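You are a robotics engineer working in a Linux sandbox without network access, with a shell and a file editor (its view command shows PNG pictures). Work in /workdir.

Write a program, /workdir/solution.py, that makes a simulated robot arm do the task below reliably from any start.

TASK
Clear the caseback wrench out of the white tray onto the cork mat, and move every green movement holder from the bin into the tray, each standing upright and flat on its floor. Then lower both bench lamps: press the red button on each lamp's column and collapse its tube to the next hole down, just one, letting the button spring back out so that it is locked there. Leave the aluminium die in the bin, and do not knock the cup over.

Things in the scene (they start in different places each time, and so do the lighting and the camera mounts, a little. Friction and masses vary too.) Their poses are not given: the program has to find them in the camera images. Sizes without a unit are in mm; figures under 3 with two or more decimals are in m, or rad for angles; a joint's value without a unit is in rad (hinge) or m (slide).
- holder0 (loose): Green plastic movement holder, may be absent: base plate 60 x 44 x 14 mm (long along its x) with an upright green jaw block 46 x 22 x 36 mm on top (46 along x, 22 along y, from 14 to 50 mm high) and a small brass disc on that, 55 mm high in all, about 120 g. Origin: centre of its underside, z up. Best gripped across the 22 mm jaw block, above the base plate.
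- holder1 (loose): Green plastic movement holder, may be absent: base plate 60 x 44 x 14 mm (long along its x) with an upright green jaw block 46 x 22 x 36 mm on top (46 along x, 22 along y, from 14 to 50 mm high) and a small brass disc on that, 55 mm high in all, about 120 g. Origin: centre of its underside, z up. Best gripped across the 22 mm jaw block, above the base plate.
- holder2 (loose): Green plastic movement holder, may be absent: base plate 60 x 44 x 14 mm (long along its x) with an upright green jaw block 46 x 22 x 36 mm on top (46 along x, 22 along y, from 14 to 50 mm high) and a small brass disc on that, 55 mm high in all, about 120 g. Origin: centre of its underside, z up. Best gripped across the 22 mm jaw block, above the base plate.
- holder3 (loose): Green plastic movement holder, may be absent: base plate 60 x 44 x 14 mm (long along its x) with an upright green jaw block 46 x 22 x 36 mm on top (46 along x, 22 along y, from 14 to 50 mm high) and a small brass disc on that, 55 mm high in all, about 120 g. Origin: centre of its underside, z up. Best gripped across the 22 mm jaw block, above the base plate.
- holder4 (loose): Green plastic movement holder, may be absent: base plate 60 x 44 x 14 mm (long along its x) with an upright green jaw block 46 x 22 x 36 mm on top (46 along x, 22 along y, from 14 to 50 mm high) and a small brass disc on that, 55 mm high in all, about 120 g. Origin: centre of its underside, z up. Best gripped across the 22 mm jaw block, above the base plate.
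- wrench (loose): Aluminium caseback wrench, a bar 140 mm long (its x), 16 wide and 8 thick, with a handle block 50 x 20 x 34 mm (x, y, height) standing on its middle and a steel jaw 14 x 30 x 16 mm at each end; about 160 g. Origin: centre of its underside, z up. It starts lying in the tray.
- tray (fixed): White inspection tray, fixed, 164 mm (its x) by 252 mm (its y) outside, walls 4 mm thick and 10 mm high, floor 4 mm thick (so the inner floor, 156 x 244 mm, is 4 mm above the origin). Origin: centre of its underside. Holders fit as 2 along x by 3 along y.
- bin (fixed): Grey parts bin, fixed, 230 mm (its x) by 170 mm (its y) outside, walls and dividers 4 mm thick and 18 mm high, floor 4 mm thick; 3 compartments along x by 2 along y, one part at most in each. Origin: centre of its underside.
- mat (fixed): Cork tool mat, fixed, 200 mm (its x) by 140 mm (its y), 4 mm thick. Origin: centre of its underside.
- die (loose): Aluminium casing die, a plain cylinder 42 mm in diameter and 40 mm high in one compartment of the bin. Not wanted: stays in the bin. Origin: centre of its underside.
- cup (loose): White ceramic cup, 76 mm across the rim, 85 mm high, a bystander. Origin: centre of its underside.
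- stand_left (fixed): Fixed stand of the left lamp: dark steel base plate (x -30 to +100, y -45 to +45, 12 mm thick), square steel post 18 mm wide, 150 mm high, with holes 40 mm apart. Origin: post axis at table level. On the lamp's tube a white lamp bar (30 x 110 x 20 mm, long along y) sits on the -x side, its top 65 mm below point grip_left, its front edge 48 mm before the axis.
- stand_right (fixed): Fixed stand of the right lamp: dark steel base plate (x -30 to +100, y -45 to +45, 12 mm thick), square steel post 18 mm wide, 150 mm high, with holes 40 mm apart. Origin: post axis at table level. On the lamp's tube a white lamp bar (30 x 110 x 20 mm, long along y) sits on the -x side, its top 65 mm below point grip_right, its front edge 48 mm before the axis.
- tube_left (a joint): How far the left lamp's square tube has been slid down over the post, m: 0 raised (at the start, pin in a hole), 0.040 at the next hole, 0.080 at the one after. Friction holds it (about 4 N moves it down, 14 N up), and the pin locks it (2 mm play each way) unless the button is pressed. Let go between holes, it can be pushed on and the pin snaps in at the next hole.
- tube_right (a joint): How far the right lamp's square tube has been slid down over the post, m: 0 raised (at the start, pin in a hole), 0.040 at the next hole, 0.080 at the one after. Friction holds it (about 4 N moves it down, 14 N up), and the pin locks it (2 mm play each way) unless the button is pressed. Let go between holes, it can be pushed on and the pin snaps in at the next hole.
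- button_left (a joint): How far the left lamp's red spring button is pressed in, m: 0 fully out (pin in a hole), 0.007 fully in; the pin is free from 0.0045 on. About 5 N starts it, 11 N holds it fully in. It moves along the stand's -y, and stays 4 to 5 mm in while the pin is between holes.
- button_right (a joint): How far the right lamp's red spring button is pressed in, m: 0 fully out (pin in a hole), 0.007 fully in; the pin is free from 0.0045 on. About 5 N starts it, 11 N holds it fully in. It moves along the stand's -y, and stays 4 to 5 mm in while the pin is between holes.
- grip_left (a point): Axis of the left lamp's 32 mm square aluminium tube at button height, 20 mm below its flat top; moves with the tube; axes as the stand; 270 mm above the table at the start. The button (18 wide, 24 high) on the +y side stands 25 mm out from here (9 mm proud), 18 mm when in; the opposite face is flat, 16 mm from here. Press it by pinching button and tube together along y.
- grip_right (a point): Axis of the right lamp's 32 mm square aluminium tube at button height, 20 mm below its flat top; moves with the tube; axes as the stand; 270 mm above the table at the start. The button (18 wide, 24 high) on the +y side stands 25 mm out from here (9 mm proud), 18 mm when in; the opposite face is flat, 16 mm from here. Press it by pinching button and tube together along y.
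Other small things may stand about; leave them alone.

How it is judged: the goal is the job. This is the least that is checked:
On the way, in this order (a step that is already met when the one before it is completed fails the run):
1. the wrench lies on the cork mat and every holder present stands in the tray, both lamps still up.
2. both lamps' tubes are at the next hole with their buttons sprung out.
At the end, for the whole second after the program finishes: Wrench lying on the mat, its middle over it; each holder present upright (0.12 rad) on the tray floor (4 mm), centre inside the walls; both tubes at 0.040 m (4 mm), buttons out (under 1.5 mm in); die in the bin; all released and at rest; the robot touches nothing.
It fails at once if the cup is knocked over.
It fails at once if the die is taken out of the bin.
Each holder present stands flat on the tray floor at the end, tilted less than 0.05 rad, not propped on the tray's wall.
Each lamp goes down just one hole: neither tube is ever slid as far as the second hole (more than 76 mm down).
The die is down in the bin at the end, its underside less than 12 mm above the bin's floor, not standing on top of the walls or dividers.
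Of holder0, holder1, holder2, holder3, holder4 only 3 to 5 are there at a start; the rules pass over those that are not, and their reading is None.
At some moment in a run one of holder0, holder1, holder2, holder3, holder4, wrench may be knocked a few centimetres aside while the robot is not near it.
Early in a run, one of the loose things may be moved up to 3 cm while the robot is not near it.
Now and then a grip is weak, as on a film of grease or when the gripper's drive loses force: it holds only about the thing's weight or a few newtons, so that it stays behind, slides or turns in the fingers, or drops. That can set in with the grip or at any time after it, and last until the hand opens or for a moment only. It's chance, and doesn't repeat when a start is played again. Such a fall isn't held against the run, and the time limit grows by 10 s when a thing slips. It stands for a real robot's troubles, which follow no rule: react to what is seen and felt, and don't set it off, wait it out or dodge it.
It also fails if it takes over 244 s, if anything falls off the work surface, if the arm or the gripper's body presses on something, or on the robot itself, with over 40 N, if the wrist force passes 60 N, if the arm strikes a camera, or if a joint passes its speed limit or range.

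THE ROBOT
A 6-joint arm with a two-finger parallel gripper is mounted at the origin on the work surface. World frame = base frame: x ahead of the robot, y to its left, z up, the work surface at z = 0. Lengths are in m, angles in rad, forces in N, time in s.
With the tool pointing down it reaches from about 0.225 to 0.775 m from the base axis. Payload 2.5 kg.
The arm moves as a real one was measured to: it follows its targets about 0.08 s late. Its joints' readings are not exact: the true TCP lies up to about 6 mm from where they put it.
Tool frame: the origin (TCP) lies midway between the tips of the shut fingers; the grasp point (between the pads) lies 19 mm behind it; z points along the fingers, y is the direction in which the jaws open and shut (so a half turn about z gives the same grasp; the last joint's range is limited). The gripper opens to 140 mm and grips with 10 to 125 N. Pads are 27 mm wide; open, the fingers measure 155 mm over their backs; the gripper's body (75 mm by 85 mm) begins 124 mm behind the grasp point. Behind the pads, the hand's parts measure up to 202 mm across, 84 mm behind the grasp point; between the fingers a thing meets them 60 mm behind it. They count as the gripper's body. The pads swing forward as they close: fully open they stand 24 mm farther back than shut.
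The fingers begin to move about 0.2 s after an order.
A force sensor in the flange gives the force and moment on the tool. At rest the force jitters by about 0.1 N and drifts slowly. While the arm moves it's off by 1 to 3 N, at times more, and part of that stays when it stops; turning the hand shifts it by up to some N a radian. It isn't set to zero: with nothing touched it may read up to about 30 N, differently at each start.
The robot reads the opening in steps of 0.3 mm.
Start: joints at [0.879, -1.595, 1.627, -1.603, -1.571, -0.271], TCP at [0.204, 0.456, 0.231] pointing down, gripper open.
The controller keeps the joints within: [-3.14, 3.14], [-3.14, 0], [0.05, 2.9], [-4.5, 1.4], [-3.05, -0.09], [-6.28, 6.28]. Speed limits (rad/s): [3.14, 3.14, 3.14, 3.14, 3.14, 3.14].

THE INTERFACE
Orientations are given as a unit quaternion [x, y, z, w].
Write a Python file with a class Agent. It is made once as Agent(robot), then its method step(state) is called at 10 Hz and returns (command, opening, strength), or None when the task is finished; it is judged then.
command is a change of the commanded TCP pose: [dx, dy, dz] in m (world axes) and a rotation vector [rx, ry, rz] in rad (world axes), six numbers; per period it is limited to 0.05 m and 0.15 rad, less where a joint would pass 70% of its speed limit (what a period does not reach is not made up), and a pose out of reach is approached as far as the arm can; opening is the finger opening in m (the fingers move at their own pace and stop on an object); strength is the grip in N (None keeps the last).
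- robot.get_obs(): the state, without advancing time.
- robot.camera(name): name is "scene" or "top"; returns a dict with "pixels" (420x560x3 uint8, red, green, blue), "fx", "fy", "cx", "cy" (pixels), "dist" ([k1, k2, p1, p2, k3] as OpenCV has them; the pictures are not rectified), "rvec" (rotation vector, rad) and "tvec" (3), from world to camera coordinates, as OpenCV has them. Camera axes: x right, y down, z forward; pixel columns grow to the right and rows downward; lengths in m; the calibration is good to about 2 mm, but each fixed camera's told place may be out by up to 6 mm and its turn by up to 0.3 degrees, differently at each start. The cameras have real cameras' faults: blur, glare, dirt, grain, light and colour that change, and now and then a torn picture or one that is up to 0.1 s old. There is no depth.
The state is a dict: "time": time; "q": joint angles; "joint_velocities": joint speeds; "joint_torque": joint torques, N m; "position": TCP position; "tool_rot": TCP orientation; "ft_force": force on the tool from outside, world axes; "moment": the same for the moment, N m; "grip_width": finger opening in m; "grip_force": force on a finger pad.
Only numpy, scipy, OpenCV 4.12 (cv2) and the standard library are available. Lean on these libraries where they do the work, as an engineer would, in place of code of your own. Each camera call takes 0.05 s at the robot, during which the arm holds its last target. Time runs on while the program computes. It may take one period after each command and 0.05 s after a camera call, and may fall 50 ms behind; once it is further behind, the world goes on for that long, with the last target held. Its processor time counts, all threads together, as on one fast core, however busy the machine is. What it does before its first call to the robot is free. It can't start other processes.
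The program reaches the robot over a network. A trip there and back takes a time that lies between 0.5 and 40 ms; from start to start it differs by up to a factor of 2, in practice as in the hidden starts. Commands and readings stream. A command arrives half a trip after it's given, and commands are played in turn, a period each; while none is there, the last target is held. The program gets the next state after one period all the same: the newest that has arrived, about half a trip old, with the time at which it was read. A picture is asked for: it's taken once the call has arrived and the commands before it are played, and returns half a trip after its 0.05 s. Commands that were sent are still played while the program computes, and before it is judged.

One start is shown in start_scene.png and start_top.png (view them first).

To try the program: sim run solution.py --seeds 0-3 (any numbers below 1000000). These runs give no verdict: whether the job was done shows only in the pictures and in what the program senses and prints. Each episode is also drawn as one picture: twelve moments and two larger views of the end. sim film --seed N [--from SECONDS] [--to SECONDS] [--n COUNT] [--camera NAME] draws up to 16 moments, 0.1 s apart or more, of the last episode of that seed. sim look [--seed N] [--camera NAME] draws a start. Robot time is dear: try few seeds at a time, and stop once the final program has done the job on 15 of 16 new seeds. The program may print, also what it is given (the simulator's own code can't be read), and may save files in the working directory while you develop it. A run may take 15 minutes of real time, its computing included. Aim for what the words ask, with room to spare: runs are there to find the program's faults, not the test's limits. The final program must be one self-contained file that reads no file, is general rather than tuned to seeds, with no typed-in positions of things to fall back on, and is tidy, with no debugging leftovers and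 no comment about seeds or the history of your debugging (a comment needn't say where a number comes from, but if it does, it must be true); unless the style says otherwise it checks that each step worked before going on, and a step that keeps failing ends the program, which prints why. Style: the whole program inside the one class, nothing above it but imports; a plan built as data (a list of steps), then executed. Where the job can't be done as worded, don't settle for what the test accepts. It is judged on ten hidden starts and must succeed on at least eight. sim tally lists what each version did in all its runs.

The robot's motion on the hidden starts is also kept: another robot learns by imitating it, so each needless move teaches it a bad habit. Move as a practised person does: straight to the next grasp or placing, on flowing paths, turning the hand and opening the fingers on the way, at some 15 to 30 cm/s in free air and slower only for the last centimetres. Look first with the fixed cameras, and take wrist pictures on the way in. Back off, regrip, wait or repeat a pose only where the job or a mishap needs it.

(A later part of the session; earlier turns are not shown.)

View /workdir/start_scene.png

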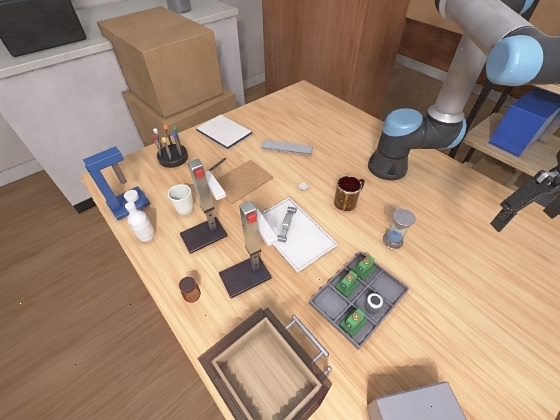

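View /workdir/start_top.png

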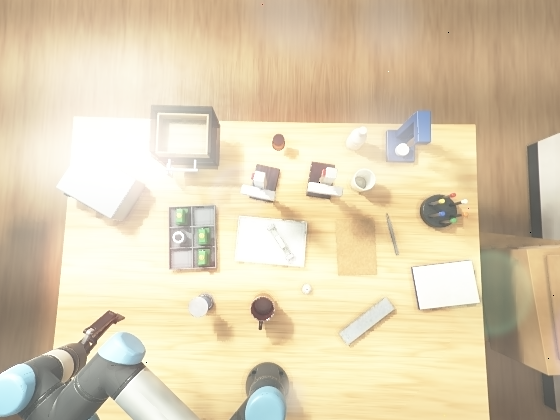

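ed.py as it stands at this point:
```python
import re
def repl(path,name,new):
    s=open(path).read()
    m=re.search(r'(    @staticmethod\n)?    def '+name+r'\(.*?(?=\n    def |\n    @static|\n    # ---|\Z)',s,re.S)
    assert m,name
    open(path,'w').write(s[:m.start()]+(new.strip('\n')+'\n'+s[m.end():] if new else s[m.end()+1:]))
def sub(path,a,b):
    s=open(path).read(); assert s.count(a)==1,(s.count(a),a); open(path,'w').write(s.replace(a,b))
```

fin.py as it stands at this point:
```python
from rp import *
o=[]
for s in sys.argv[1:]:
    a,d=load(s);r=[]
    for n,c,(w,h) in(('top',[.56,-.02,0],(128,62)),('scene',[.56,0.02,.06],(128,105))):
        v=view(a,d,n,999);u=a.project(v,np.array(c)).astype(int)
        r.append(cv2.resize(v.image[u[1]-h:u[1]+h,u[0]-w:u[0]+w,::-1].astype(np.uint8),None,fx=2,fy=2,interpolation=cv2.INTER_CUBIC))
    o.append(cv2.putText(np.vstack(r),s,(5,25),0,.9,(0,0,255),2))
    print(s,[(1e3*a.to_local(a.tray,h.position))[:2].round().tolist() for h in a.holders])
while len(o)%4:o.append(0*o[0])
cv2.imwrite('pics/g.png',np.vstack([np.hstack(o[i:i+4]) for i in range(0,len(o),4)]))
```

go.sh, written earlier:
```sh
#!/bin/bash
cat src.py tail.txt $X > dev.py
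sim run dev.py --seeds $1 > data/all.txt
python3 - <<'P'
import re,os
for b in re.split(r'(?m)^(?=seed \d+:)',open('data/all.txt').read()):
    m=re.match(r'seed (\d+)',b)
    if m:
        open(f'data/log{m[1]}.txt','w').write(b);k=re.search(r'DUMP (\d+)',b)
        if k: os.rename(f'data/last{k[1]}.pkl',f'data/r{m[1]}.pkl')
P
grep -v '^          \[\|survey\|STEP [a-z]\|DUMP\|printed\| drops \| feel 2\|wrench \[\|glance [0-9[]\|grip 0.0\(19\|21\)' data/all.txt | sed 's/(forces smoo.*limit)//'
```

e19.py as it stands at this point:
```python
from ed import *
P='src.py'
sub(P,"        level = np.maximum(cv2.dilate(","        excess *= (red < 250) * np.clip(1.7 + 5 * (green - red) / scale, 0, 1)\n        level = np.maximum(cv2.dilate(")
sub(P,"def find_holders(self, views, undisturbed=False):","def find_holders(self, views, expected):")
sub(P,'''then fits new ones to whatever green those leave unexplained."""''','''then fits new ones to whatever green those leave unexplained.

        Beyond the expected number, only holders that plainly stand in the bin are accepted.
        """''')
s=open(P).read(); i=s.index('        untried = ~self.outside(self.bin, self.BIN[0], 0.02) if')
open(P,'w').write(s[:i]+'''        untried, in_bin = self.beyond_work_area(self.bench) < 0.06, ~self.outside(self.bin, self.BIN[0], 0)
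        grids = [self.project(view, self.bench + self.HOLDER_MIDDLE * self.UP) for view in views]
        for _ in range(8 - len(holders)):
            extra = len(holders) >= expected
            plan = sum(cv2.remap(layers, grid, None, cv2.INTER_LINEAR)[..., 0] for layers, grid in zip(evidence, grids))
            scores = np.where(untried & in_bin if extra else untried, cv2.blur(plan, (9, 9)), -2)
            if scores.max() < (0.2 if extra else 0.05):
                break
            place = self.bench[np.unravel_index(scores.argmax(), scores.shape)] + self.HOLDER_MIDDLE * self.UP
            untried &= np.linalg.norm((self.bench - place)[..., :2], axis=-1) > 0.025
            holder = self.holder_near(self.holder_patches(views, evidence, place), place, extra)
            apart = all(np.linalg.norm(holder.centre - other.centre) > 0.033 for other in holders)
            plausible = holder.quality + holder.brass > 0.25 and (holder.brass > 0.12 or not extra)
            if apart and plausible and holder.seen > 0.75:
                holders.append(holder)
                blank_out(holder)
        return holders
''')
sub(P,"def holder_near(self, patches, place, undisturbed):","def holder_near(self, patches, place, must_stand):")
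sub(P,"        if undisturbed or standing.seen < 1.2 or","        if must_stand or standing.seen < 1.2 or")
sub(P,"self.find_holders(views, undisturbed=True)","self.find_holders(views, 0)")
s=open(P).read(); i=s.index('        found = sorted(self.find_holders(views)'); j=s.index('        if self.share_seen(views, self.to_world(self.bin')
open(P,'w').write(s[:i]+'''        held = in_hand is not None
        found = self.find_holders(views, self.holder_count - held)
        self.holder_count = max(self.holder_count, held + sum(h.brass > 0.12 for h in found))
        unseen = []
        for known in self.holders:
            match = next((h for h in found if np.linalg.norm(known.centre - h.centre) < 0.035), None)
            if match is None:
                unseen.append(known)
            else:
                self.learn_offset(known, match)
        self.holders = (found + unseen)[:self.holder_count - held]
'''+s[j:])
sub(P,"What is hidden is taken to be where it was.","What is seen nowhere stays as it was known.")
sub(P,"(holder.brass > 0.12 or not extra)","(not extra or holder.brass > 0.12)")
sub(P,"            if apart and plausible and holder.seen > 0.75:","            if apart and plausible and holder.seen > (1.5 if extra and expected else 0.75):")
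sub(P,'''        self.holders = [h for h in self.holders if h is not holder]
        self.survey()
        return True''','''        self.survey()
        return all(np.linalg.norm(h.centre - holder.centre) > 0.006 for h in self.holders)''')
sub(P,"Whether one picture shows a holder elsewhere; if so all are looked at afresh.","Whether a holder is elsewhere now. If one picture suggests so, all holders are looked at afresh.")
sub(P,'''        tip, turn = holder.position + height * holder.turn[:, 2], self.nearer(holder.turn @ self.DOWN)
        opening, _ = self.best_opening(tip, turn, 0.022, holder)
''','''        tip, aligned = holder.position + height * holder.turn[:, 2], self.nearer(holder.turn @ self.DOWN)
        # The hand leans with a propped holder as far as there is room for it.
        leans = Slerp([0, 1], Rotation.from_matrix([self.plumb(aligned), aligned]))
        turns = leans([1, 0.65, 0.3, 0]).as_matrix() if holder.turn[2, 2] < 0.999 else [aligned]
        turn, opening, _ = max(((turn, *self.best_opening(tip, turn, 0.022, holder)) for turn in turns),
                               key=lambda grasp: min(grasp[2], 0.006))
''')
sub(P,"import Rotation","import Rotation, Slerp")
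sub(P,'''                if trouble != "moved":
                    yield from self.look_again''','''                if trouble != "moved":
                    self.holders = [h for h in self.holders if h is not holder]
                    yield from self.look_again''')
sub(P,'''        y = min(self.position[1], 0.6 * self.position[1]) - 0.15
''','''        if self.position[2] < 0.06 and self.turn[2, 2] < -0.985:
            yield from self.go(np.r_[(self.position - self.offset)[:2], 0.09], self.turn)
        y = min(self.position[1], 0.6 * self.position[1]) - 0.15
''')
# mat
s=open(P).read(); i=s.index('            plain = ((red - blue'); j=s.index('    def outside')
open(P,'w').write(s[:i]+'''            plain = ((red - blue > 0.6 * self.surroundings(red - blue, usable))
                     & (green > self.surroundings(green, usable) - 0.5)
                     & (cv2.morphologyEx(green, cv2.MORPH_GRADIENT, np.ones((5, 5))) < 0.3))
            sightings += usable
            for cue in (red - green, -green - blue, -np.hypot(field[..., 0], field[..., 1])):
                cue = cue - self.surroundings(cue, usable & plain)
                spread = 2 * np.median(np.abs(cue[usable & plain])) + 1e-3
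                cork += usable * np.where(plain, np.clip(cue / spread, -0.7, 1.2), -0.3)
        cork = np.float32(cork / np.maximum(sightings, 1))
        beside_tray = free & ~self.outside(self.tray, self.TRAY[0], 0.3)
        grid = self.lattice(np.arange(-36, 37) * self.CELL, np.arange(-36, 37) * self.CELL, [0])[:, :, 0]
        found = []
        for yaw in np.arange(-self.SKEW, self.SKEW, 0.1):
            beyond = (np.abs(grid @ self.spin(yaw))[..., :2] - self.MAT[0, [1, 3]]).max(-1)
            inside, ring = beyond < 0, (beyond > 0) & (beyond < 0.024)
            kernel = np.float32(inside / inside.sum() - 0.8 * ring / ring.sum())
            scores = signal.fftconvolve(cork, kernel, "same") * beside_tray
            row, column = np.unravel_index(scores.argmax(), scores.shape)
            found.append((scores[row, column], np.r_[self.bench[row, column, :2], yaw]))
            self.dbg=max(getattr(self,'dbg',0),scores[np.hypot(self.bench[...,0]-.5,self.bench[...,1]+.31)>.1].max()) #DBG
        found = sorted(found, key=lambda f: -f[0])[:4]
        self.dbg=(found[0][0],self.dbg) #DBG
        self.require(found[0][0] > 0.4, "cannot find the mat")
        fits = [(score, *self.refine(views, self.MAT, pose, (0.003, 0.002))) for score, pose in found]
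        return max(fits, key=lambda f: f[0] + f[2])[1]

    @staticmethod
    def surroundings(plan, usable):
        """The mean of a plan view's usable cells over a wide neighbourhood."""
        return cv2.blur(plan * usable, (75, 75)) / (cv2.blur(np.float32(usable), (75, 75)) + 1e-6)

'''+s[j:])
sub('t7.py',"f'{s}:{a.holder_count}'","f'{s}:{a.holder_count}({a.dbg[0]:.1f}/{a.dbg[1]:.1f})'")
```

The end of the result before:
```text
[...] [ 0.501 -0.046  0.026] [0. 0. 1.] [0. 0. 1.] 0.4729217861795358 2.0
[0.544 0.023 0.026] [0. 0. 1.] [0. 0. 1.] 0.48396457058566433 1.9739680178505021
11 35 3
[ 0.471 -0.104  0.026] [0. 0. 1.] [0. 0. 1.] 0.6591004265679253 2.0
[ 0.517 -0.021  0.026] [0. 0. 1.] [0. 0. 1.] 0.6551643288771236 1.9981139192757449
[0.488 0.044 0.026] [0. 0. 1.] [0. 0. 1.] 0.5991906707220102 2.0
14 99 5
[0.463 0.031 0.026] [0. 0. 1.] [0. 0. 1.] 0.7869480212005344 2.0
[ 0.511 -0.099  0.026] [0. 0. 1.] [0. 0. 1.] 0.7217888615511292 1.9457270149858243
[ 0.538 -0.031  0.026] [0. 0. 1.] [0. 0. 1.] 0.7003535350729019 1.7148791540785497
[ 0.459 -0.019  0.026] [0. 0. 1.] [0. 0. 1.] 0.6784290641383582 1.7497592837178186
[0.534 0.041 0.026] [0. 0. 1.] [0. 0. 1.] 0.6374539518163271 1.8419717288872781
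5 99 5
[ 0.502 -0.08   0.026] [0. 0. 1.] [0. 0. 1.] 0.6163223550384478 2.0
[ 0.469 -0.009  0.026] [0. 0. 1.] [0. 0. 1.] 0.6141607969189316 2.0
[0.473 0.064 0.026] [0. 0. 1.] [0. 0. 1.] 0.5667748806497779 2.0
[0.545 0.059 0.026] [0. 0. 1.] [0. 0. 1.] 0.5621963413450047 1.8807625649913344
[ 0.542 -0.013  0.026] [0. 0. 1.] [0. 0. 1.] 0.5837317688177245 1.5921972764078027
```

```bash
cd /workdir; python3 - <<'E'
from ed import *
sub('src.py',"        self.holder_count = max(self.holder_count, held + sum(h.brass > 0.12 for h in found))\n","""        sure = [h for h in found if self.is_seated(h) or all(h is not known for known in self.holders)]
        self.holder_count = max(self.holder_count, held + len(sure))
""")
E
sed -i '/self.dbg/d' src.py; for s in 1000 1007 29 56 21 53; do ./go.sh $s | grep -v 'drawn\|1 run'; done; python3 fin.py 1000 1007 29 56 21 53
```

View /workdir/pics/g.png

```text
seed 1000: ran (38.36 s, 1.0 s of it while the program computed)
  peaks : {'wrist_N': 20.18, 'joint_speed': 0.36}
    23.2 touched [-11.5467   0.353   20.0415] 0.0
    23.5 s: holder unclear
    23.5 LOOK AGAIN
    23.5 ASIDE
    25.4 near [ 0.484 -0.024  0.022] 2103.1674 0.428 1.6399 2251.9851 [7.000e-04 1.546e-01 9.880e-01] 0.0104
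    30.7 lamp True 0.04 [0.0005 0.0022 0.    ]
    34.9 lamp True 0.04 [0.0007 0.0035 0.    ]
    Done: wrench on the mat, 3 holders in the tray, both lamps locked one hole down.
seed 1007: ran (41.83 s, 1.1 s of it while the program computed)
  peaks : {'wrist_N': 13.1, 'joint_speed': 0.38}
    21.5 near [ 0.44  -0.108  0.022] 2222.1524 0.4707 2.0 2306.1102 [-0.0657 -0.0159  0.9977] 0.0093
    34.1 lamp True 0.039 [-0.0002 -0.0017  0.    ]
    38.3 lamp True 0.04 [-0.0003 -0.0013  0.    ]
    Done: wrench on the mat, 3 holders in the tray, both lamps locked one hole down.
seed 29: ran (45.33 s, 2.05 s of it while the program computed)
  peaks : {'wrist_N': 29.45, 'joint_speed': 0.4}
    6.3 touched [-7.1478 10.1675 30.3439] 0.0022
    21.8 touched [-10.5195  17.067   17.8302] 0.24
    22.1 s: holder touched
    22.1 LOOK AGAIN
    22.1 ASIDE
    23.8 near [0.42  0.284 0.022] 2603.0497 0.39 2.0 2732.446 [-0.1132 -0.0393  0.9928] 0.0067
    30.1 near [ 0.48  -0.1    0.022] 1652.9436 0.2621 2.0 1698.1413 [-0.0073 -0.049   0.9988] 0.0013
    30.1 s: holder unclear
    30.1 LOOK AGAIN
    30.1 ASIDE
    32.3 near [ 0.48  -0.028  0.022] 2840.0478 0.5643 1.7608 2916.4315 [0.0163 0.0827 0.9964] 0.0093
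    34.5 wrench search [ 0.4702 -0.3195  0.1286] 0.1541
    37.6 lamp True 0.04 [ 0.0005 -0.0025  0.    ]
    41.8 lamp True 0.04 [ 0.0009 -0.0002  0.    ]
    Done: wrench on the mat, 3 holders in the tray, both lamps locked one hole down.
seed 56: ran (48.07 s, 0.94 s of it while the program computed)
  peaks : {'wrist_N': 10.76, 'joint_speed': 0.34}
    40.4 lamp True 0.041 [0.     0.0003 0.    ]
    44.6 lamp True 0.041 [-0.0002  0.0014  0.    ]
    Done: wrench on the mat, 5 holders in the tray, both lamps locked one hole down.
seed 21: ran (37.42 s, 0.57 s of it while the program computed)
  peaks : {'wrist_N': 10.03, 'joint_speed': 0.33}
    2.8 glance search [0.5113 0.0009 0.0043] 0.1842 [5.0840e-01 2.0000e-04 3.1529e+00] 0.1869
    29.8 lamp True 0.04 [-0.0004 -0.0045  0.    ]
    33.9 lamp True 0.041 [-0.0005 -0.0035  0.    ]
    Done: wrench on the mat, 3 holders in the tray, both lamps locked one hole down.
seed 53: ran (37.12 s, 0.85 s of it while the program computed)
  peaks : {'wrist_N': 8.54, 'joint_speed': 0.37}
    29.3 lamp True 0.041 [ 0.     -0.0003  0.    ]
    33.4 lamp True 0.041 [-0.0001  0.0006  0.    ]
    Done: wrench on the mat, 3 holders in the tray, both lamps locked one hole down.
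1000 [[-1.0, -76.0], [-1.0, 71.0], [-1.0, 0.0]]
1007 [[1.0, -1.0], [-1.0, 72.0], [1.0, -72.0]]
29 [[0.0, 71.0], [0.0, -70.0], [0.0, -1.0]]
56 [[-0.0, -72.0], [36.0, -1.0], [-36.0, -0.0], [34.0, 71.0], [-36.0, 72.0]]
21 [[1.0, -67.0], [-1.0, -1.0], [-1.0, 70.0]]
53 [[1.0, -72.0], [-0.0, -0.0], [-1.0, 71.0]]
```

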